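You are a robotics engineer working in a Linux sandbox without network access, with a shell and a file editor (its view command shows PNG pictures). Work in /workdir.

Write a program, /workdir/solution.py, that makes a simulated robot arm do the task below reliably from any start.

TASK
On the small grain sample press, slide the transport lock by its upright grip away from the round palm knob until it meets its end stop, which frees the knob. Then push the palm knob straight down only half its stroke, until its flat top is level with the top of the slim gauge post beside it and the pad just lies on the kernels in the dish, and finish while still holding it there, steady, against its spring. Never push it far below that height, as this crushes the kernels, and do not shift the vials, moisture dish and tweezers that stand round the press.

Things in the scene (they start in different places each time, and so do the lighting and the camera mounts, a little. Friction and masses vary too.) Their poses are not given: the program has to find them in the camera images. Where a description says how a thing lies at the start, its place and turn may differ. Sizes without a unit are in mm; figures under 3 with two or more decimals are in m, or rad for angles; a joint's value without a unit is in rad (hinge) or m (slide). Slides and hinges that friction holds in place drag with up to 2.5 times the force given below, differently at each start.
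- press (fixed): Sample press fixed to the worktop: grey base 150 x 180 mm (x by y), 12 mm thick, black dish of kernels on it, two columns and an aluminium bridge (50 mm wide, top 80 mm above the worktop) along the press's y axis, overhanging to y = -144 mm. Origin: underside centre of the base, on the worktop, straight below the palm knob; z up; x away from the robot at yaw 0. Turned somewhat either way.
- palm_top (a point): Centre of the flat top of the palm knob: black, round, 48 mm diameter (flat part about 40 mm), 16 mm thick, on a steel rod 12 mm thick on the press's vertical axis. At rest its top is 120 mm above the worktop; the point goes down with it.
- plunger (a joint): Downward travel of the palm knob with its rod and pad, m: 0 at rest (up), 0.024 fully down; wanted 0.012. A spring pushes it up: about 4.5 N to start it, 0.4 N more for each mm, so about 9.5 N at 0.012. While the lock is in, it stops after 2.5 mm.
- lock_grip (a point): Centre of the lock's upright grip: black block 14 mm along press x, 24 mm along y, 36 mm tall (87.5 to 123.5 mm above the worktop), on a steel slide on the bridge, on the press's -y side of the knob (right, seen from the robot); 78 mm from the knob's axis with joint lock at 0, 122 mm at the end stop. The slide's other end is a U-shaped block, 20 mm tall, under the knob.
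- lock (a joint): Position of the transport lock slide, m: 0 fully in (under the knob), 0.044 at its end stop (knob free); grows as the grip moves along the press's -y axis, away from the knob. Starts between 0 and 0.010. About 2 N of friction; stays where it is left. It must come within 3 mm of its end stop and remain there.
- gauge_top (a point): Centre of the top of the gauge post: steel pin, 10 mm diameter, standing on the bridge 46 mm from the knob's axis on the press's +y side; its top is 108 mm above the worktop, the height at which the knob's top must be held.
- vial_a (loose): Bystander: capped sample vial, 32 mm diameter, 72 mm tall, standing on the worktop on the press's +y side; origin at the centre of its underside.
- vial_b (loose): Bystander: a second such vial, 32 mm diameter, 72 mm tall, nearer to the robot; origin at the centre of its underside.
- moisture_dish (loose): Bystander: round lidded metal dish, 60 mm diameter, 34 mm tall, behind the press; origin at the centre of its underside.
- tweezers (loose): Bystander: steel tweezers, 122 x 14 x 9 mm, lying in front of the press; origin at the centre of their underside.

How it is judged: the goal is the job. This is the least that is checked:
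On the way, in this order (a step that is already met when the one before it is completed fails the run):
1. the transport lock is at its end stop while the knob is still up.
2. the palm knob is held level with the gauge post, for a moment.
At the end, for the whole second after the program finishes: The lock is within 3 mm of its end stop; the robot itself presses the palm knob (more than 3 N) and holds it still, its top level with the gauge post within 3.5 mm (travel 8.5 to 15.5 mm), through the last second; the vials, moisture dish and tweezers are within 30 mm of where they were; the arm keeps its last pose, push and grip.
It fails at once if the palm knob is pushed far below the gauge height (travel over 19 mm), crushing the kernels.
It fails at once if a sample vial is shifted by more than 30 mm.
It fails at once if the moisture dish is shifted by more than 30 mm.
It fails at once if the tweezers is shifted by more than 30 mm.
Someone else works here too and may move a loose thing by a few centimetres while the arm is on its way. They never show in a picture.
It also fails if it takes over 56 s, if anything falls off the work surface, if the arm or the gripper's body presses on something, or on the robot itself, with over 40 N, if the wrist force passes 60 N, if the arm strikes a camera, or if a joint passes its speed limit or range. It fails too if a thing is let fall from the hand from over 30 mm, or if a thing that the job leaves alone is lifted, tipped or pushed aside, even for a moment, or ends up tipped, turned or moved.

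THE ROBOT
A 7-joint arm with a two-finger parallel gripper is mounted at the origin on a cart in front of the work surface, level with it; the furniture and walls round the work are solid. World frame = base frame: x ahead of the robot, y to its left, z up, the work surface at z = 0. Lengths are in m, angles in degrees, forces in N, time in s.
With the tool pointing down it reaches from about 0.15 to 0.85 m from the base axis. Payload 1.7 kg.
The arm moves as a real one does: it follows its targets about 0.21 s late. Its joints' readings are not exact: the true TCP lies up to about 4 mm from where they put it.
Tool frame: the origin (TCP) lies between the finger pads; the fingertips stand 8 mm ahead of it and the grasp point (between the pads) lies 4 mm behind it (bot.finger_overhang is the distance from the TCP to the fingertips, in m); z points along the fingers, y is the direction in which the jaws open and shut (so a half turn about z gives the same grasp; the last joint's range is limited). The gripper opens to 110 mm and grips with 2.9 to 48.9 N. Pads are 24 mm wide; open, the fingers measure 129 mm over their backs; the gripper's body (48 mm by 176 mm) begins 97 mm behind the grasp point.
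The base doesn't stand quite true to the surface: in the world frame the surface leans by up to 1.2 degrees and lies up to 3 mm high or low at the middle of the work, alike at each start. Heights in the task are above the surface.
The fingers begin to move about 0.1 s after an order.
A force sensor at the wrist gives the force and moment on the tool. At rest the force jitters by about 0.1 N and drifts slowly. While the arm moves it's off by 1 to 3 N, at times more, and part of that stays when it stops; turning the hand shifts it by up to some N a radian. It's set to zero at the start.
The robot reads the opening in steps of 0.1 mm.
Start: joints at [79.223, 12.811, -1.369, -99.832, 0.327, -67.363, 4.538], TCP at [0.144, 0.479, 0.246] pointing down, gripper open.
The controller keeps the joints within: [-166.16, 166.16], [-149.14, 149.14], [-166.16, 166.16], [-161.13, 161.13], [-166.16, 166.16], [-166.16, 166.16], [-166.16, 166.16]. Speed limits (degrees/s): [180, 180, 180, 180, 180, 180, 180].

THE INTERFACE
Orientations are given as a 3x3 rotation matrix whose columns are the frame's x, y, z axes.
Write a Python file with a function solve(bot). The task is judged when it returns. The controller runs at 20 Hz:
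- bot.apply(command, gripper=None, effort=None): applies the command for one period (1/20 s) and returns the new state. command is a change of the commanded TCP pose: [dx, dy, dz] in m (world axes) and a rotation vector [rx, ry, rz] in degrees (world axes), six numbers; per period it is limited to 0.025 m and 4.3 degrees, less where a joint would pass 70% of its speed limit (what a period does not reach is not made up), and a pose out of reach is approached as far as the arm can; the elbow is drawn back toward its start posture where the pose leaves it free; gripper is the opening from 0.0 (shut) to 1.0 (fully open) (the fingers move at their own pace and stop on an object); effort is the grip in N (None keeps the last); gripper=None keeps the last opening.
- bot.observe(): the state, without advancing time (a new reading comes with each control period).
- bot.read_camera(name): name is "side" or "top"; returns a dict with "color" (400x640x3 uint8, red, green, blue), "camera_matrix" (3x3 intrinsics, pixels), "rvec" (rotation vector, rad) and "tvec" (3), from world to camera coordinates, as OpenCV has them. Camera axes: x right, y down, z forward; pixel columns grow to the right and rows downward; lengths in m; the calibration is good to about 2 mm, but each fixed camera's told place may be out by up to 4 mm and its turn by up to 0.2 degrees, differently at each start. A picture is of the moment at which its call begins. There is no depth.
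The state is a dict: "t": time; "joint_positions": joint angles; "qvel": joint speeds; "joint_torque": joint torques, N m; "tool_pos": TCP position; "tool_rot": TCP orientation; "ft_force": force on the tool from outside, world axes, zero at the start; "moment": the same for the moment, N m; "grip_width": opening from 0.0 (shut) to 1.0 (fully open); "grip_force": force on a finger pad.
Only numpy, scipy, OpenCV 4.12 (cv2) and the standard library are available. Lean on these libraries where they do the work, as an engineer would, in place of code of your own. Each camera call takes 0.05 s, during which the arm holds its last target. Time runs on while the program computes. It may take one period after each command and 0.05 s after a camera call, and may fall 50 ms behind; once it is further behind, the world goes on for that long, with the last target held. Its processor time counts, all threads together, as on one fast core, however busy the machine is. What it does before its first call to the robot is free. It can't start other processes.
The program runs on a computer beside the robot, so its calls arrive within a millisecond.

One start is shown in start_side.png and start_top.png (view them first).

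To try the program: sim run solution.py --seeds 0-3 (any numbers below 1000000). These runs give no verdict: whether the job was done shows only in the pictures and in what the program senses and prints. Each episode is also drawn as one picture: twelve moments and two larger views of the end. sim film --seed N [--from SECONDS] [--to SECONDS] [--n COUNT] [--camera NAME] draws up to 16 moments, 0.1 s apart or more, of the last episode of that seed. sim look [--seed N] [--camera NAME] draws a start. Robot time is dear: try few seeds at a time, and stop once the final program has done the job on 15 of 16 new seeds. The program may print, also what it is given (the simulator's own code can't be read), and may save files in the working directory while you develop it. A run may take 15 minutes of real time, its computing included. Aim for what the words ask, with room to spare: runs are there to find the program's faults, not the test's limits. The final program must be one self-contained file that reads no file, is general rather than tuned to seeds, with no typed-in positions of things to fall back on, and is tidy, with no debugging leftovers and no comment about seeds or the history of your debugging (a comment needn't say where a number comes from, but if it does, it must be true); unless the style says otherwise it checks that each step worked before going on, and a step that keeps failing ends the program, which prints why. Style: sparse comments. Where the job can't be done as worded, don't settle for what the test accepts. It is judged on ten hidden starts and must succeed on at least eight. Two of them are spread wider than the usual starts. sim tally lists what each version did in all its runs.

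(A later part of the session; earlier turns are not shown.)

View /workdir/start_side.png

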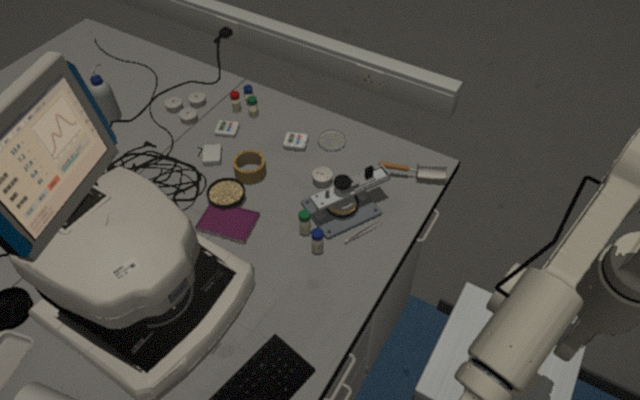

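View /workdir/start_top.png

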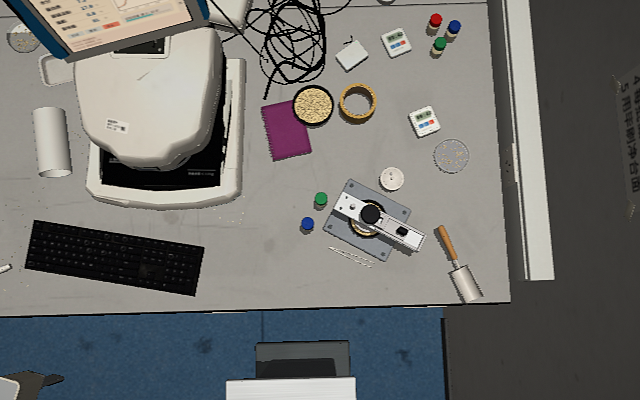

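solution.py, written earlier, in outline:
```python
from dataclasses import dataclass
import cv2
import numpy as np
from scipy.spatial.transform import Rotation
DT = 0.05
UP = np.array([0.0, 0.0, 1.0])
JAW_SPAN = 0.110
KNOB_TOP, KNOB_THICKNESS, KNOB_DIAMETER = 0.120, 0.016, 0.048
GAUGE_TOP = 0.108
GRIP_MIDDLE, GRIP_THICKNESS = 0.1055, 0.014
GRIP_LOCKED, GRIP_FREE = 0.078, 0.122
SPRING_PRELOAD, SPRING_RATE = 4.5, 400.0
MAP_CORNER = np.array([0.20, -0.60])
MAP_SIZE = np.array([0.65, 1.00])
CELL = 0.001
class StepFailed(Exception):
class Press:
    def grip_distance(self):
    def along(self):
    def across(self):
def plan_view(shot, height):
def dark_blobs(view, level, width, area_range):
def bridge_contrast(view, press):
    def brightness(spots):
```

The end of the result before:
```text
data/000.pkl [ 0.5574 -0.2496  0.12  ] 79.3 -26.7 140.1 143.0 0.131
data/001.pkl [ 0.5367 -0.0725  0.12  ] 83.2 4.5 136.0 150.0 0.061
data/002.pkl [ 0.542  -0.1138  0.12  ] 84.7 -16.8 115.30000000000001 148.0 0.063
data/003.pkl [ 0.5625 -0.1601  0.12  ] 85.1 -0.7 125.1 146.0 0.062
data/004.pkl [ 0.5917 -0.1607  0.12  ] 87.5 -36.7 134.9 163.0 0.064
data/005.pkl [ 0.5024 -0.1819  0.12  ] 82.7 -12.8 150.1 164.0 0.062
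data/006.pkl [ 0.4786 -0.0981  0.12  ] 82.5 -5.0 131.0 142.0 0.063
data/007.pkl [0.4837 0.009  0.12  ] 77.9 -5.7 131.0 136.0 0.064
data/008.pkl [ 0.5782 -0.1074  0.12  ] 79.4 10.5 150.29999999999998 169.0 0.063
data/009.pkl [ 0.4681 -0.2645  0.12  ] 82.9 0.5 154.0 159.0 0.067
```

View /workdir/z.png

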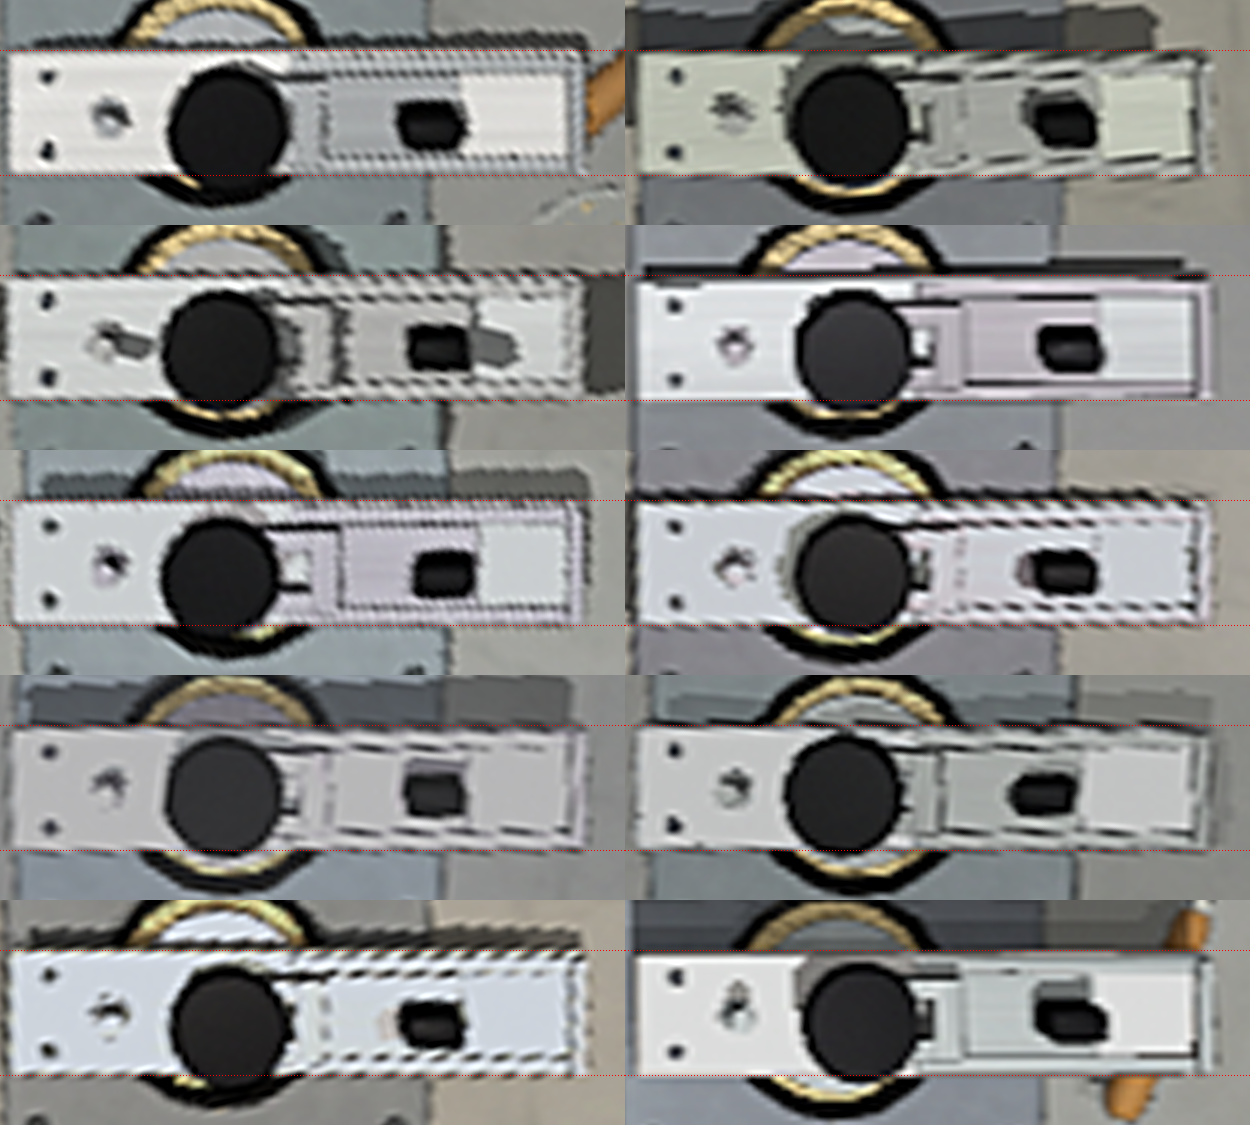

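```bash
cd /workdir; cp solution.py percep.py; cat >> solution.py <<'E'


class Arm:
    """Keeps track of the commanded pose, since the controller takes only changes of it."""

    def __init__(self, bot):
        self.bot = bot
        self.state = bot.observe()
        self.target = np.array(self.state["tool_pos"])
        self.target_rot = Rotation.from_matrix(self.state["tool_rot"])
        self.bias = np.zeros(3)

    @property
    def pos(self):
        return np.array(self.state["tool_pos"])

    @property
    def force(self):
        return self.state["ft_force"] - self.bias

    @property
    def opening(self):
        return self.state["grip_width"] * JAW_SPAN

    def step(self, shift=(0.0, 0.0, 0.0), turn=(0.0, 0.0, 0.0), **jaws):
        self.state = self.bot.apply(np.concatenate([shift, np.degrees(turn)]), **jaws)
        self.target = self.target + shift
        self.target_rot = Rotation.from_rotvec(turn) * self.target_rot

    def set_jaws(self, opening, effort):
        self.step(gripper=opening / JAW_SPAN, effort=effort)

    def rest(self, seconds):
        """Holds still; returns the mean position and force of the last few periods."""
        readings = []
        for _ in range(round(seconds / DT)):
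            self.step()
            readings.append((self.pos, self.force))
        return np.mean(readings[-4:], axis=0)

    def tare(self):
        self.bias = self.bias + self.rest(0.5)[1]

    def move(self, goal, rot=None, speed=0.25, force_limit=20.0):
        shift = goal - self.target
        turn = np.zeros(3) if rot is None else (rot * self.target_rot.inv()).as_rotvec()
        seconds = max(np.linalg.norm(shift) / speed, np.linalg.norm(turn) / np.radians(45), 0.4)
        phase = np.linspace(0.0, np.pi, int(np.ceil(seconds / DT)) + 1)
        for share in np.diff(-np.cos(phase) / 2):
            self.step(share * shift, share * turn)
            if np.linalg.norm(self.force) > force_limit:
                raise StepFailed("the hand met something on its way")
        self.rest(0.4)


def hand_rotation(press, arm):
    options = [Rotation.from_matrix(np.column_stack([np.cross(y, -UP), y, -UP]))
               for y in (press.across, -press.across)]
    azimuth = lambda p: np.arctan2(p[1], p[0])
    carried = Rotation.from_rotvec(UP * (azimuth(press.grip) - azimuth(arm.pos))) * arm.target_rot
    print([np.degrees((r * carried.inv()).magnitude()) for r in options])
    return min(options, key=lambda r: (r * arm.target_rot.inv()).magnitude())


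def solve(bot):
    arm = Arm(bot)
    press = find_press(bot.read_camera("top"))
    print(press, press.grip_distance)
    rot = hand_rotation(press, arm)
    arm.set_jaws(0.055, 5)
    arm.move(press.grip + 0.08 * UP, rot)
    print(arm.state['t'], arm.pos-arm.target, arm.state['joint_positions'])
    arm.tare()
    arm.move(press.grip + 0.005 * UP, speed=0.06, force_limit=8)
    arm.tare()
    arm.set_jaws(0, 5)
    for i in range(40):
        arm.step(press.across*np.clip(arm.force@press.across*0.00005,-.0005,.0005))
    arm.set_jaws(0, 25)
    arm.rest(.5)
    for i in range(120):
        arm.step(press.along*0.0005+press.across*np.clip(arm.force@press.across*0.00002,-.0005,.0005))
        if -arm.force@press.along>12: break
    arm.rest(.6)
    arm.set_jaws(0.055,10)
    arm.rest(.8)
    arm.move(arm.target+.07*UP,speed=.1)
    arm.set_jaws(0,20)
    arm.move(press.knob+.06*UP,speed=.1)
    arm.move(press.knob+.022*UP,speed=.1)
    arm.tare()
    for i in range(150):
        arm.step(-UP*.0003)
        if arm.force[2]>9: break
    arm.rest(2)
E
cat > mk.sh <<'E'
cat solution.py > dev.py
cat >> dev.py <<'F'

_solve=solve
def solve(bot):
    import pickle,os
    L=[];I=[]
    class W:
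        finger_overhang=bot.finger_overhang
        def observe(s): return bot.observe()
        def read_camera(s,n):
            c=bot.read_camera(n);I.append(c);return c
        def apply(s,c,**k):
            r=bot.apply(c,**k);L.append((np.array(c),r));return r
    try: _solve(W())
    finally:
        k=len(os.listdir('logs'));print('log',k)
        pickle.dump({'L':L,'top':I},open(f'logs/{k:03d}.pkl','wb'))
F
E
cat > pl.py <<'E'
import pickle,sys,numpy as np
from solution import *
d=pickle.load(open(f'logs/{int(sys.argv[1]):03d}.pkl','rb'));p=find_press(d['top'][0])
B=np.array([p.along,p.across,UP]);T=d['L'][0][1]['tool_pos'].copy()
np.set_printoptions(precision=2,suppress=True,linewidth=200,floatmode='fixed')
for i,(c,s) in enumerate(d['L']):
    T+=c[:3]
    if float(sys.argv[2])<=s['t']<=float(sys.argv[3]) and i%int(sys.argv[4])==0:
        print(f"{s['t']:.2f}",B@(T-p.knob)*1e3,B@(s['tool_pos']-p.knob)*1e3,B@s['ft_force'],f"{s['grip_width']*110:.1f} {s['grip_force']:.1f}")
E
mkdir -p logs; sh mk.sh; sim run dev.py --seeds 0; python3 pl.py 0 3 40 2; ls pics
```

```text
seed 0: ran (26.9 s)
  peaks (forces smoothed over 0.04 s; joint_speed as a share of its limit): {'wrist_N': 14.66, 'joint_speed': 0.4}
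  printed:
    Press(knob=array([ 0.5574328, -0.2495672,  0.12     ]), grip=array([ 0.52174713, -0.32042069,  0.1055    ])) 0.07933274659479433
    [np.float64(94.82448375757491), np.float64(85.17557122092678)]
    4.05 [0.00038565 0.00063242 0.00039753] [-16.96520981  31.321612   -15.97567595 -84.23854977   9.10746118
     -65.75372559 -97.78686193]
    log 0
seed 0 drawn, picture: /workdir/pics/film_11_0.png
1 run
3.00 [ 35.57 -56.03  70.36] [  6.69 -95.25  75.38] [2.26 0.22 0.75] 55.0 0.0
3.10 [ 47.74 -40.43  69.01] [ 22.49 -75.46  73.61] [-1.67  0.48  0.61] 55.0 0.0
3.20 [ 58.04 -27.24  67.86] [ 36.53 -57.81  71.99] [ 0.86  0.19 -0.13] 55.0 0.0
3.30 [ 66.38 -16.56  66.94] [ 48.34 -42.40  70.51] [ 0.40  0.76 -0.31] 55.0 0.0
3.40 [72.68 -8.48 66.24] [ 58.75 -29.42  69.30] [0.87 0.08 0.54] 55.0 0.0
3.50 [76.92 -3.05 65.77] [ 67.16 -18.92  68.34] [-0.57  0.64 -0.81] 55.0 0.0
3.60 [79.04 -0.33 65.53] [ 73.17 -10.82  67.56] [ 0.15 -0.32 -0.90] 55.0 0.0
3.70 [79.31  0.01 65.50] [76.50 -5.10 66.84] [0.29 0.36 0.15] 55.0 0.0
3.80 [79.31  0.01 65.50] [78.09 -2.17 66.36] [0.02 0.42 0.18] 55.0 0.0
3.90 [79.31  0.01 65.50] [78.60 -1.13 65.44] [ 0.11  0.16 -0.60] 55.0 0.0
4.00 [79.31  0.01 65.50] [78.60 -0.30 65.51] [-0.19 -0.47 -0.20] 55.0 0.0
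4.10 [79.31  0.01 65.50] [78.62  0.12 66.15] [-0.09  0.02  0.05] 55.0 0.0
4.20 [79.31  0.01 65.50] [78.73  0.07 66.20] [-0.19  0.06  0.10] 55.0 0.0
4.30 [79.31  0.01 65.50] [78.85 -0.03 66.15] [-0.22  0.05  0.06] 55.0 0.0
4.40 [79.31  0.01 65.50] [78.94 -0.02 66.15] [-0.19 -0.14  0.02] 55.0 0.0
4.50 [79.31  0.01 65.50] [78.99 -0.05 66.11] [-0.26  0.11 -0.06] 55.0 0.0
4.60 [79.31  0.01 65.20] [79.00 -0.04 66.09] [-0.33  0.07 -0.11] 55.0 0.0
4.70 [79.31  0.01 62.87] [79.02 -0.02 65.99] [-0.11 -0.05  0.09] 55.0 0.0
4.80 [79.31  0.01 58.34] [79.02  0.09 65.05] [ 0.01  0.04 -0.08] 55.0 0.0
4.90 [79.31  0.01 51.90] [79.03  0.13 62.53] [-0.04  0.48  0.37] 55.0 0.0
5.00 [79.31  0.01 43.97] [79.04  0.21 58.69] [0.04 0.68 0.50] 55.0 0.0
5.10 [79.31  0.01 35.03] [79.06  0.21 52.26] [ 0.15 -0.64 -0.53] 55.0 0.0
5.20 [79.31  0.01 25.65] [79.04  0.09 43.98] [ 0.74  0.67 -0.47] 55.0 0.0
5.30 [79.31  0.01 16.41] [79.03  0.01 34.87] [ 0.08  0.86 -0.22] 55.0 0.0
5.40 [79.31  0.01  7.91] [79.03 -0.04 25.58] [-0.42 -0.72 -0.88] 55.0 0.0
5.50 [79.31  0.01  0.66] [79.03 -0.08 16.59] [ 0.74 -0.24  0.18] 55.0 0.0
5.60 [79.31  0.01 -4.86] [79.05 -0.11  8.41] [-0.05 -0.06  0.38] 55.0 0.0
5.70 [79.31  0.01 -8.32] [79.04 -0.13  1.53] [0.14 0.21 0.44] 55.0 0.0
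5.80 [79.31  0.01 -9.50] [79.02 -0.14 -3.65] [-0.17  0.49  0.09] 55.0 0.0
5.90 [79.31  0.01 -9.50] [79.03 -0.12 -6.79] [0.34 0.45 0.34] 55.0 0.0
6.00 [79.31  0.01 -9.50] [79.03 -0.05 -8.13] [-0.45  0.43  0.43] 55.0 0.0
6.10 [79.31  0.01 -9.50] [79.05 -0.04 -8.99] [-0.43  0.10  0.27] 55.0 0.0
6.20 [79.31  0.01 -9.50] [79.05 -0.17 -9.67] [-0.15  0.13  0.14] 55.0 0.0
6.30 [79.31  0.01 -9.50] [79.03 -0.18 -9.64] [0.09 0.09 0.09] 55.0 0.0
6.40 [79.31  0.01 -9.50] [79.03 -0.08 -9.33] [-0.06  0.14 -0.05] 55.0 0.0
6.50 [79.31  0.01 -9.50] [79.04 -0.05 -9.12] [-0.19  0.07  0.10] 55.0 0.0
6.60 [79.31  0.01 -9.50] [79.02 -0.04 -9.02] [-0.06  0.18  0.13] 55.0 0.0
6.70 [79.31  0.01 -9.50] [79.02 -0.03 -8.96] [-0.19  0.18  0.14] 55.0 0.0
6.80 [79.31  0.02 -9.50] [78.99 -0.03 -8.94] [-0.20  0.11  0.23] 55.0 0.0
6.90 [79.31  0.02 -9.50] [79.01 -0.04 -8.96] [0.03 0.06 0.23] 45.1 0.0
7.00 [79.31  0.01 -9.50] [79.03 -0.04 -8.94] [-0.33  0.01  0.08] 29.8 0.0
7.10 [79.31  0.00 -9.50] [79.08 -2.03 -9.11] [-1.37 -9.09  8.60] 15.3 4.8
7.20 [79.31 -0.82 -9.50] [79.10 -2.69 -9.10] [-0.92 -6.10  4.10] 14.2 5.0
7.30 [79.31 -1.43 -9.50] [79.09 -2.74 -9.11] [-0.83 -5.21  3.48] 14.1 4.9
7.40 [79.31 -1.93 -9.50] [79.07 -2.74 -9.07] [-0.63 -4.38  2.86] 14.1 4.9
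7.50 [79.31 -2.39 -9.50] [79.09 -2.74 -9.06] [-0.49 -4.35  2.74] 14.1 5.0
7.60 [79.31 -2.84 -9.50] [79.07 -2.73 -9.04] [-0.55 -4.19  2.27] 14.1 5.0
7.70 [79.31 -3.26 -9.50] [79.07 -2.76 -9.04] [-0.44 -3.62  1.83] 14.1 5.0
7.80 [79.31 -3.62 -9.50] [79.05 -2.77 -9.03] [-0.56 -2.58  0.94] 14.1 5.0
7.90 [79.31 -3.87 -9.50] [79.04 -2.80 -9.00] [-0.33 -1.55  0.03] 14.1 5.0
8.00 [79.31 -4.00 -9.50] [79.04 -2.83 -8.98] [-0.05 -0.16 -1.00] 14.0 5.0
8.10 [79.31 -4.00 -9.50] [79.02 -2.87 -8.98] [-0.12  1.28 -1.90] 14.0 5.0
8.20 [79.31 -3.86 -9.50] [79.02 -2.89 -8.95] [ 0.24  2.44 -2.86] 14.0 5.0
8.30 [79.31 -3.61 -9.50] [79.00 -2.91 -8.97] [ 0.24  3.00 -3.31] 14.0 5.0
8.40 [79.31 -3.35 -9.50] [79.03 -2.87 -8.95] [ 0.35  2.42 -2.81] 14.0 5.0
8.50 [79.31 -3.11 -9.50] [79.01 -2.89 -8.95] [ 0.16  2.99 -3.01] 14.1 5.0
8.60 [79.31 -2.83 -9.50] [79.01 -2.91 -8.96] [ 0.32  3.20 -2.68] 14.1 5.0
8.70 [79.31 -2.51 -9.50] [79.02 -2.92 -8.98] [ 0.27  3.41 -2.09] 14.1 5.0
8.80 [79.31 -2.35 -9.50] [79.03 -2.87 -8.98] [ 0.22  2.97 -1.16] 13.9 25.0
8.90 [79.31 -2.35 -9.50] [79.05 -2.86 -8.98] [ 0.28  2.49 -1.52] 13.9 25.0
9.00 [79.31 -2.35 -9.50] [79.03 -2.87 -9.01] [ 0.18  1.94 -0.57] 13.9 25.0
9.10 [79.31 -2.35 -9.50] [79.03 -2.84 -9.00] [ 0.07  1.19 -1.07] 13.9 25.0
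9.20 [79.31 -2.35 -9.50] [79.03 -2.83 -8.99] [ 0.16  0.52 -1.33] 13.9 25.0
9.30 [79.31 -2.35 -9.50] [79.03 -2.79 -8.98] [ 0.13 -0.39 -1.64] 13.9 25.0
9.40 [80.31 -2.38 -9.50] [79.04 -2.77 -8.98] [-0.10 -0.98 -1.50] 13.9 25.0
9.50 [81.31 -2.43 -9.50] [79.03 -2.78 -8.99] [-0.92 -1.05 -1.66] 13.9 25.0
9.60 [82.31 -2.47 -9.50] [79.07 -2.77 -9.00] [-2.61 -0.99 -1.04] 13.9 25.0
9.70 [83.31 -2.52 -9.50] [79.18 -2.79 -9.04] [-4.21 -1.37 -0.90] 13.9 25.0
9.80 [84.31 -2.59 -9.50] [80.41 -2.78 -9.03] [-4.26 -1.67 -0.98] 13.9 25.0
9.90 [85.31 -2.66 -9.50] [82.05 -2.77 -9.02] [-4.21 -1.99 -1.33] 13.9 25.0
10.00 [86.31 -2.74 -9.50] [83.47 -2.79 -9.03] [-4.39 -1.60 -1.45] 13.9 25.0
10.10 [87.31 -2.81 -9.50] [84.70 -2.79 -9.02] [-4.27 -1.24 -1.48] 13.9 25.0
10.20 [88.31 -2.87 -9.50] [85.85 -2.80 -9.04] [-4.33 -1.35 -1.89] 13.9 25.0
10.30 [89.31 -2.94 -9.50] [86.93 -2.81 -9.01] [-4.02 -0.80 -1.82] 13.9 25.0
10.40 [90.31 -2.97 -9.50] [87.95 -2.81 -9.02] [-4.28 -0.96 -2.20] 13.9 25.0
10.50 [91.31 -3.01 -9.50] [88.95 -2.83 -9.02] [-4.28 -0.33 -2.32] 13.9 25.0
10.60 [92.31 -3.03 -9.50] [89.98 -2.85 -9.02] [-4.29  0.16 -2.70] 13.9 25.0
10.70 [93.31 -3.03 -9.50] [90.98 -2.86 -9.03] [-4.28  0.68 -2.71] 13.9 25.0
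10.80 [94.31 -3.01 -9.50] [91.99 -2.87 -9.02] [-3.78  0.51 -3.05] 13.9 25.0
10.90 [95.31 -2.99 -9.50] [92.99 -2.88 -9.02] [-4.26  1.37 -2.95] 13.9 25.0
11.00 [96.31 -2.94 -9.50] [94.00 -2.90 -9.03] [-4.30  1.83 -3.05] 13.9 25.0
11.10 [97.31 -2.86 -9.50] [94.99 -2.92 -9.03] [-3.88  2.35 -2.55] 13.9 25.0
11.20 [98.31 -2.79 -9.50] [96.00 -2.92 -9.03] [-4.32  1.34 -3.38] 13.9 25.0
11.30 [99.31 -2.74 -9.50] [96.98 -2.91 -9.01] [-3.86  1.81 -4.85] 13.9 25.0
11.40 [100.31  -2.67  -9.50] [97.87 -2.92 -8.98] [-4.04  2.34 -7.20] 13.9 25.0
11.50 [101.31  -2.58  -9.50] [98.79 -2.93 -8.97] [-4.20  2.41 -8.74] 13.9 25.0
11.60 [102.31  -2.49  -9.50] [99.92 -2.91 -8.95] [-4.19  1.90 -7.87] 13.9 25.0
11.70 [103.31  -2.42  -9.50] [101.04  -2.91  -8.97] [-3.95  1.59 -7.50] 13.9 25.0
11.80 [104.31  -2.36  -9.50] [102.07  -2.91  -8.99] [-4.28  1.15 -7.09] 13.9 25.0
11.90 [105.31  -2.33  -9.50] [103.13  -2.90  -8.98] [-4.21  0.96 -7.05] 13.9 25.0
12.00 [106.31  -2.30  -9.50] [104.14  -2.89  -8.99] [-4.14  0.38 -6.85] 13.9 25.0
12.10 [107.31  -2.30  -9.50] [105.15  -2.90  -9.00] [-4.18 -0.30 -6.65] 13.9 25.0
12.20 [108.31  -2.32  -9.50] [106.16  -2.89  -9.01] [-4.13 -0.58 -5.90] 13.9 25.0
12.30 [109.31  -2.36  -9.50] [107.16  -2.87  -9.02] [-4.33 -1.47 -6.13] 13.9 25.0
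12.40 [110.31  -2.42  -9.50] [108.16  -2.88  -9.01] [-4.26 -1.98 -5.92] 13.9 25.0
12.50 [111.31  -2.51  -9.50] [109.14  -2.86  -9.01] [-4.53 -1.84 -5.73] 13.9 25.0
12.60 [112.31  -2.59  -9.50] [110.12  -2.88  -9.02] [-4.63 -1.65 -5.64] 13.9 25.0
12.70 [113.31  -2.66  -9.50] [111.10  -2.87  -9.01] [-4.04 -1.57 -6.03] 13.9 25.0
12.80 [114.31  -2.74  -9.50] [112.06  -2.88  -9.00] [-4.41 -1.71 -6.14] 13.9 25.0
12.90 [115.31  -2.81  -9.50] [113.03  -2.89  -9.02] [-4.35 -1.32 -6.48] 13.9 25.0
13.00 [116.31  -2.86  -9.50] [114.01  -2.90  -9.00] [-4.01 -0.73 -6.70] 13.9 25.0
13.10 [117.31  -2.90  -9.50] [115.01  -2.91  -9.00] [-4.55 -0.69 -7.15] 13.9 25.0
13.20 [118.31  -2.92  -9.50] [116.00  -2.91  -9.00] [-4.30 -0.60 -6.91] 13.9 25.0
13.30 [119.31  -2.95  -9.50] [117.00  -2.91  -8.98] [-4.17 -0.19 -7.69] 13.9 25.0
13.40 [120.31  -2.97  -9.50] [118.02  -2.92  -8.99] [-4.24 -0.43 -7.45] 13.9 25.0
13.50 [121.31  -3.00  -9.50] [119.03  -2.94  -9.01] [-4.28 -0.77 -7.53] 13.9 25.0
13.60 [122.31  -3.04  -9.50] [120.07  -2.91  -9.00] [-4.22 -0.71 -7.72] 13.9 25.0
13.70 [123.31  -3.07  -9.50] [121.07  -2.92  -9.01] [-4.21 -0.56 -7.61] 13.9 25.0
13.80 [124.31  -3.11  -9.50] [121.78  -2.93  -9.02] [-6.33 -0.91 -6.99] 13.9 25.0
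13.90 [125.31  -3.15  -9.50] [121.78  -2.91  -9.05] [-7.63 -1.23 -6.53] 13.9 25.0
14.00 [126.31  -3.22  -9.50] [121.82  -2.89  -9.06] [-9.26 -1.50 -6.12] 13.9 25.0
14.10 [127.31  -3.29  -9.50] [121.86  -2.91  -9.09] [-10.65  -1.85  -5.51] 13.9 25.0
14.20 [128.31  -3.37  -9.50] [121.91  -2.91  -9.10] [-12.16  -1.83  -5.36] 13.9 25.0
14.30 [128.31  -3.37  -9.50] [121.94  -2.90  -9.11] [-13.50  -2.03  -4.91] 13.9 25.0
14.40 [128.31  -3.37  -9.50] [121.97  -2.91  -9.12] [-13.93  -2.02  -4.73] 13.9 25.0
14.50 [128.31  -3.37  -9.50] [121.97  -2.88  -9.14] [-14.17  -2.33  -4.24] 13.9 25.0
14.60 [128.31  -3.37  -9.50] [121.98  -2.89  -9.13] [-14.22  -2.40  -3.82] 13.9 25.0
14.70 [128.31  -3.37  -9.50] [121.97  -2.89  -9.13] [-13.93  -2.33  -3.45] 13.9 25.0
14.80 [128.31  -3.37  -9.50] [121.96  -2.88  -9.14] [-13.86  -2.53  -3.28] 13.9 25.0
14.90 [128.31  -3.37  -9.50] [122.00  -2.93  -9.13] [-13.20  -2.50  -2.79] 14.0 10.0
15.00 [128.31  -3.37  -9.50] [128.72  -2.08  -7.75] [0.41 0.07 0.04] 24.0 0.0
15.10 [128.31  -3.37  -9.50] [130.32  -2.27  -7.63] [-0.33  0.15  0.32] 39.3 0.0
15.20 [128.31  -3.37  -9.50] [130.05  -2.25  -7.70] [-0.01  0.13  0.03] 52.3 0.0
15.30 [128.31  -3.37  -9.50] [129.84  -2.54  -7.95] [-0.06  0.11 -0.03] 54.7 0.0
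15.40 [128.31  -3.37  -9.50] [129.69  -3.09  -8.30] [-0.05  0.17  0.17] 54.9 0.0
15.50 [128.31  -3.37  -9.50] [129.57  -3.37  -8.50] [0.11 0.31 0.11] 55.0 0.0
15.60 [128.31  -3.37  -9.50] [129.07  -3.37  -8.67] [0.17 0.48 0.15] 55.0 0.0
15.70 [128.31  -3.37  -8.62] [128.69  -3.38  -8.77] [-0.13  0.22  0.12] 55.0 0.0
15.80 [128.31  -3.37  -1.86] [128.46  -3.32  -8.78] [-0.23  0.22 -0.10] 55.0 0.0
15.90 [128.31  -3.37  10.31] [128.08  -4.52  -7.12] [-0.37  0.27 -0.84] 55.0 0.0
16.00 [128.31  -3.37  25.50] [127.80  -4.60   0.35] [-0.07 -0.04  0.15] 55.0 0.0
16.10 [128.31  -3.37  40.69] [127.54  -3.74  12.91] [-0.38  0.85 -0.35] 55.0 0.0
16.20 [128.31  -3.37  52.86] [127.50  -3.12  27.64] [ 0.50  0.35 -0.97] 55.0 0.0
16.30 [128.31  -3.37  59.62] [127.72  -2.82  41.69] [ 0.53  0.78 -0.02] 55.0 0.0
16.40 [128.31  -3.37  60.50] [127.92  -2.74  52.43] [ 0.95 -0.40  0.88] 55.0 0.0
16.50 [128.31  -3.37  60.50] [127.97  -2.89  58.06] [-0.22  0.21  0.40] 55.0 0.0
16.60 [128.31  -3.37  60.50] [127.97  -3.34  59.78] [0.09 0.12 0.10] 55.0 0.0
16.70 [128.31  -3.37  60.50] [127.96  -3.60  60.16] [-0.16 -0.01 -0.16] 55.0 0.0
16.80 [128.31  -3.37  60.50] [127.93  -3.61  60.41] [-0.22  0.21 -0.00] 55.0 0.0
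16.90 [126.45  -3.32  60.49] [127.92  -3.56  60.62] [-0.28  0.32 -0.06] 51.5 0.0
17.00 [120.96  -3.18  60.47] [127.73  -3.47  60.87] [ 0.25  0.17 -0.10] 37.6 0.0
17.10 [112.17  -2.95  60.44] [125.58  -3.04  61.39] [0.04 0.51 0.57] 21.9 0.0
17.20 [100.59  -2.64  60.39] [119.56  -2.86  61.62] [ 0.67  0.67 -0.21] 6.0 0.0
17.30 [86.90 -2.28 60.34] [110.29  -2.77  61.33] [ 0.49 -0.93  0.01] 0.8 0.0
17.40 [71.88 -1.88 60.28] [98.46 -2.49 61.12] [ 0.40 -0.43 -0.30] 0.4 0.0
17.50 [56.41 -1.47 60.22] [84.76 -2.09 61.04] [-0.51 -0.15 -0.05] 0.4 0.0
17.60 [41.39 -1.08 60.16] [69.98 -1.68 60.96] [-0.56 -0.15 -1.24] 0.4 0.0
17.70 [27.69 -0.72 60.11] [54.90 -1.26 60.87] [ 0.74 -1.00  0.02] 0.4 0.0
17.80 [16.11 -0.41 60.06] [40.37 -0.90 60.79] [0.02 0.73 0.90] 0.4 0.0
17.90 [ 7.33 -0.18 60.03] [27.27 -0.59 60.71] [-1.11 -0.05 -0.24] 0.4 0.0
18.00 [ 1.84 -0.04 60.01] [16.29 -0.52 60.68] [-0.54 -0.84 -0.39] 0.4 0.0
18.10 [-0.02  0.01 60.00] [ 8.07 -0.62 60.65] [ 0.24 -0.30 -0.02] 0.4 0.0
18.20 [-0.02  0.01 60.00] [ 3.09 -0.51 60.82] [ 0.49  0.09 -0.56] 0.4 0.0
18.30 [-0.02  0.01 60.00] [ 0.82 -0.08 61.04] [-0.17  0.61  0.19] 0.4 0.0
18.40 [-0.02  0.01 60.00] [-0.11  0.04 60.87] [-0.08  0.21  0.12] 0.4 0.0
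18.50 [-0.02  0.01 60.00] [-0.61  0.09 60.67] [0.14 0.17 0.09] 0.4 0.0
18.60 [-0.02  0.01 54.44] [-0.35  0.07 60.57] [ 0.01 -0.21  0.31] 0.4 0.0
18.70 [-0.02  0.01 41.00] [-0.19  0.64 59.35] [-0.04  0.52  0.68] 0.4 0.0
18.80 [-0.02  0.01 27.57] [-0.30  1.35 52.35] [-1.07 -0.33  1.26] 0.4 0.0
18.90 [-0.02  0.01 22.00] [-0.31  0.42 40.03] [-0.51  0.19  0.02] 0.4 0.0
19.00 [-0.02  0.01 22.00] [-0.29 -0.51 29.25] [ 0.85  0.21 -0.72] 0.4 0.0
19.10 [-0.02  0.01 22.00] [-0.28 -0.54 24.42] [ 0.05  0.13 -0.07] 0.4 0.0
19.20 [-0.02  0.01 22.00] [-0.30 -0.04 23.37] [-0.01  0.03  0.32] 0.4 0.0
19.30 [-0.02  0.01 22.00] [-0.33  0.17 23.22] [-0.08 -0.13  0.21] 0.4 0.0
19.40 [-0.02  0.01 22.00] [-0.33  0.15 23.06] [ 0.08  0.03 -0.01] 0.4 0.0
19.50 [-0.02  0.01 22.00] [-0.32  0.09 22.90] [-0.15  0.01  0.18] 0.4 0.0
19.60 [-0.02  0.01 22.00] [-0.32  0.04 22.75] [-0.33  0.18  0.14] 0.4 0.0
19.70 [-0.02  0.01 22.00] [-0.31 -0.03 22.64] [-0.24  0.17 -0.04] 0.4 0.0
19.80 [-0.02  0.01 22.00] [-0.30 -0.09 22.56] [-0.40 -0.03  0.24] 0.4 0.0
19.90 [-0.02  0.01 21.40] [-0.32 -0.13 22.51] [-0.08 -0.13  0.20] 0.4 0.0
20.00 [-0.02  0.01 20.80] [-0.32 -0.02 22.34] [-0.27  0.17  0.21] 0.4 0.0
20.10 [-0.02  0.01 20.20] [-0.33  0.12 21.97] [-0.04  0.25  0.25] 0.4 0.0
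20.20 [-0.02  0.01 19.60] [-0.33  0.04 21.34] [-0.04  0.23  0.39] 0.4 0.0
20.30 [-0.02  0.01 19.00] [-0.30 -0.01 20.72] [-0.18  0.10  0.28] 0.4 0.0
20.40 [-0.02  0.01 18.40] [-0.32 -0.02 20.12] [-0.03  0.06  0.23] 0.4 0.0
20.50 [-0.02  0.01 17.80] [-0.31 -0.03 19.53] [-0.03  0.22  0.09] 0.4 0.0
20.60 [-0.02  0.01 17.20] [-0.32 -0.03 18.93] [-0.21  0.49  0.17] 0.4 0.0
20.70 [-0.02  0.01 16.60] [-0.31 -0.04 18.32] [-0.27  0.32 -0.06] 0.4 0.0
20.80 [-0.02  0.01 16.00] [-0.32 -0.03 17.74] [-0.02  0.22  0.25] 0.4 0.0
20.90 [-0.02  0.01 15.40] [-0.33 -0.03 17.14] [-0.12  0.21 -0.01] 0.4 0.0
21.00 [-0.02  0.01 14.80] [-0.32 -0.02 16.55] [ 0.10 -0.04  0.25] 0.4 0.0
21.10 [-0.02  0.01 14.20] [-0.32 -0.03 15.95] [-0.26  0.19  0.37] 0.4 0.0
21.20 [-0.02  0.01 13.60] [-0.32 -0.04 15.33] [-0.17  0.17  0.46] 0.4 0.0
21.30 [-0.02  0.01 13.00] [-0.31 -0.03 14.73] [-0.48 -0.10  0.14] 0.4 0.0
21.40 [-0.02  0.01 12.40] [-0.31 -0.04 14.13] [-0.47  0.01  0.23] 0.4 0.0
21.50 [-0.02  0.01 11.80] [-0.31 -0.04 13.54] [-0.21  0.02  0.00] 0.4 0.0
21.60 [-0.02  0.01 11.20] [-0.31 -0.04 12.93] [-0.31  0.27  0.24] 0.4 0.0
21.70 [-0.02  0.01 10.60] [-0.32  0.00 12.77] [-0.32 -1.23  3.72] 0.4 1.9
21.80 [-0.02  0.01 10.00] [-0.30  0.01 12.50] [-0.55 -1.70  5.03] 0.4 2.4
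21.90 [-0.02  0.01  9.40] [-0.31  0.03 11.77] [-0.41 -1.84  5.43] 0.4 2.6
22.00 [-0.02  0.01  8.80] [-0.31  0.03 11.05] [-0.50 -1.98  5.85] 0.4 2.7
22.10 [-0.02  0.01  8.20] [-0.31  0.05 10.50] [-0.33 -1.82  6.16] 0.4 2.8
22.20 [-0.02  0.01  7.60] [-0.31  0.05  9.94] [-0.50 -1.91  5.88] 0.4 2.9
22.30 [-0.02  0.01  7.00] [-0.31  0.06  9.38] [-0.71 -2.09  6.16] 0.4 3.0
22.40 [-0.02  0.01  6.40] [-0.31  0.08  8.86] [-0.58 -2.23  6.45] 0.4 3.1
22.50 [-0.02  0.01  5.80] [-0.32  0.08  8.29] [-0.51 -2.19  6.75] 0.4 3.2
22.60 [-0.02  0.01  5.20] [-0.31  0.09  7.73] [-0.48 -2.49  7.05] 0.4 3.4
22.70 [-0.02  0.01  4.60] [-0.32  0.08  7.17] [-0.60 -2.35  7.16] 0.4 3.5
22.80 [-0.02  0.01  4.00] [-0.32  0.11  6.62] [-0.61 -2.37  7.19] 0.4 3.6
22.90 [-0.02  0.01  3.40] [-0.32  0.11  6.07] [-0.71 -2.50  7.60] 0.4 3.7
23.00 [-0.02  0.01  2.80] [-0.34  0.09  5.48] [-0.41 -2.64  7.80] 0.4 3.8
23.10 [-0.02  0.01  2.20] [-0.30  0.12  4.96] [-0.64 -2.77  8.07] 0.4 3.9
23.20 [-0.02  0.01  1.60] [-0.31  0.12  4.40] [-0.50 -2.96  8.27] 0.4 4.0
23.30 [-0.02  0.01  1.00] [-0.32  0.13  3.84] [-0.62 -2.77  8.62] 0.4 4.1
23.40 [-0.02  0.01  0.40] [-0.33  0.14  3.31] [-0.60 -2.80  8.78] 0.4 4.2
23.50 [-0.02  0.01 -0.20] [-0.30  0.15  2.75] [-0.88 -2.99  8.76] 0.4 4.4
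23.60 [-0.02  0.01 -0.80] [-0.31  0.16  2.20] [-0.78 -2.75  9.18] 0.4 4.5
23.70 [-0.02  0.01 -0.80] [-0.31  0.16  1.65] [-0.42 -3.20  9.50] 0.4 4.6
23.80 [-0.02  0.01 -0.80] [-0.30  0.17  1.29] [-0.70 -2.88  9.45] 0.4 4.6
23.90 [-0.02  0.01 -0.80] [-0.31  0.17  1.18] [-0.69 -2.99  9.47] 0.4 4.6
24.00 [-0.02  0.01 -0.80] [-0.32  0.17  1.13] [-0.46 -3.14  9.42] 0.4 4.7
24.10 [-0.02  0.01 -0.80] [-0.31  0.17  1.12] [-0.53 -3.02  9.44] 0.4 4.7
24.20 [-0.02  0.01 -0.80] [-0.34  0.16  1.10] [-0.61 -2.92  9.49] 0.4 4.7
24.30 [-0.02  0.01 -0.80] [-0.32  0.17  1.08] [-0.55 -2.87  9.47] 0.4 4.7
24.40 [-0.02  0.01 -0.80] [-0.32  0.16  1.09] [-0.54 -2.93  9.39] 0.4 4.7
24.50 [-0.02  0.01 -0.80] [-0.31  0.18  1.10] [-0.49 -2.87  9.42] 0.4 4.7
24.60 [-0.02  0.01 -0.80] [-0.31  0.18  1.10] [-0.64 -2.84  9.47] 0.4 4.7
24.70 [-0.02  0.01 -0.80] [-0.31  0.17  1.09] [-0.56 -2.92  9.30] 0.4 4.7
24.80 [-0.02  0.01 -0.80] [-0.31  0.16  1.08] [-0.84 -2.89  9.49] 0.4 4.7
24.90 [-0.02  0.01 -0.80] [-0.32  0.16  1.08] [-0.57 -2.74  9.46] 0.4 4.7
25.00 [-0.02  0.01 -0.80] [-0.33  0.18  1.08] [-0.56 -2.92  9.47] 0.4 4.7
25.10 [-0.02  0.01 -0.80] [-0.33  0.17  1.06] [-0.41 -2.80  9.49] 0.4 4.7
25.20 [-0.02  0.01 -0.80] [-0.32  0.17  1.08] [-0.61 -2.74  9.52] 0.4 4.7
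25.30 [-0.02  0.01 -0.80] [-0.32  0.18  1.08] [-0.58 -2.67  9.50] 0.4 4.7
25.40 [-0.02  0.01 -0.80] [-0.32  0.15  1.06] [-0.48 -2.66  9.46] 0.4 4.7
25.50 [-0.02  0.01 -0.80] [-0.32  0.16  1.05] [-0.70 -2.79  9.43] 0.4 4.7
25.60 [-0.02  0.01 -0.80] [-0.33  0.16  1.05] [-0.47 -2.67  9.49] 0.4 4.7
film_11_0.png
```

View /workdir/pics/film_11_0.png

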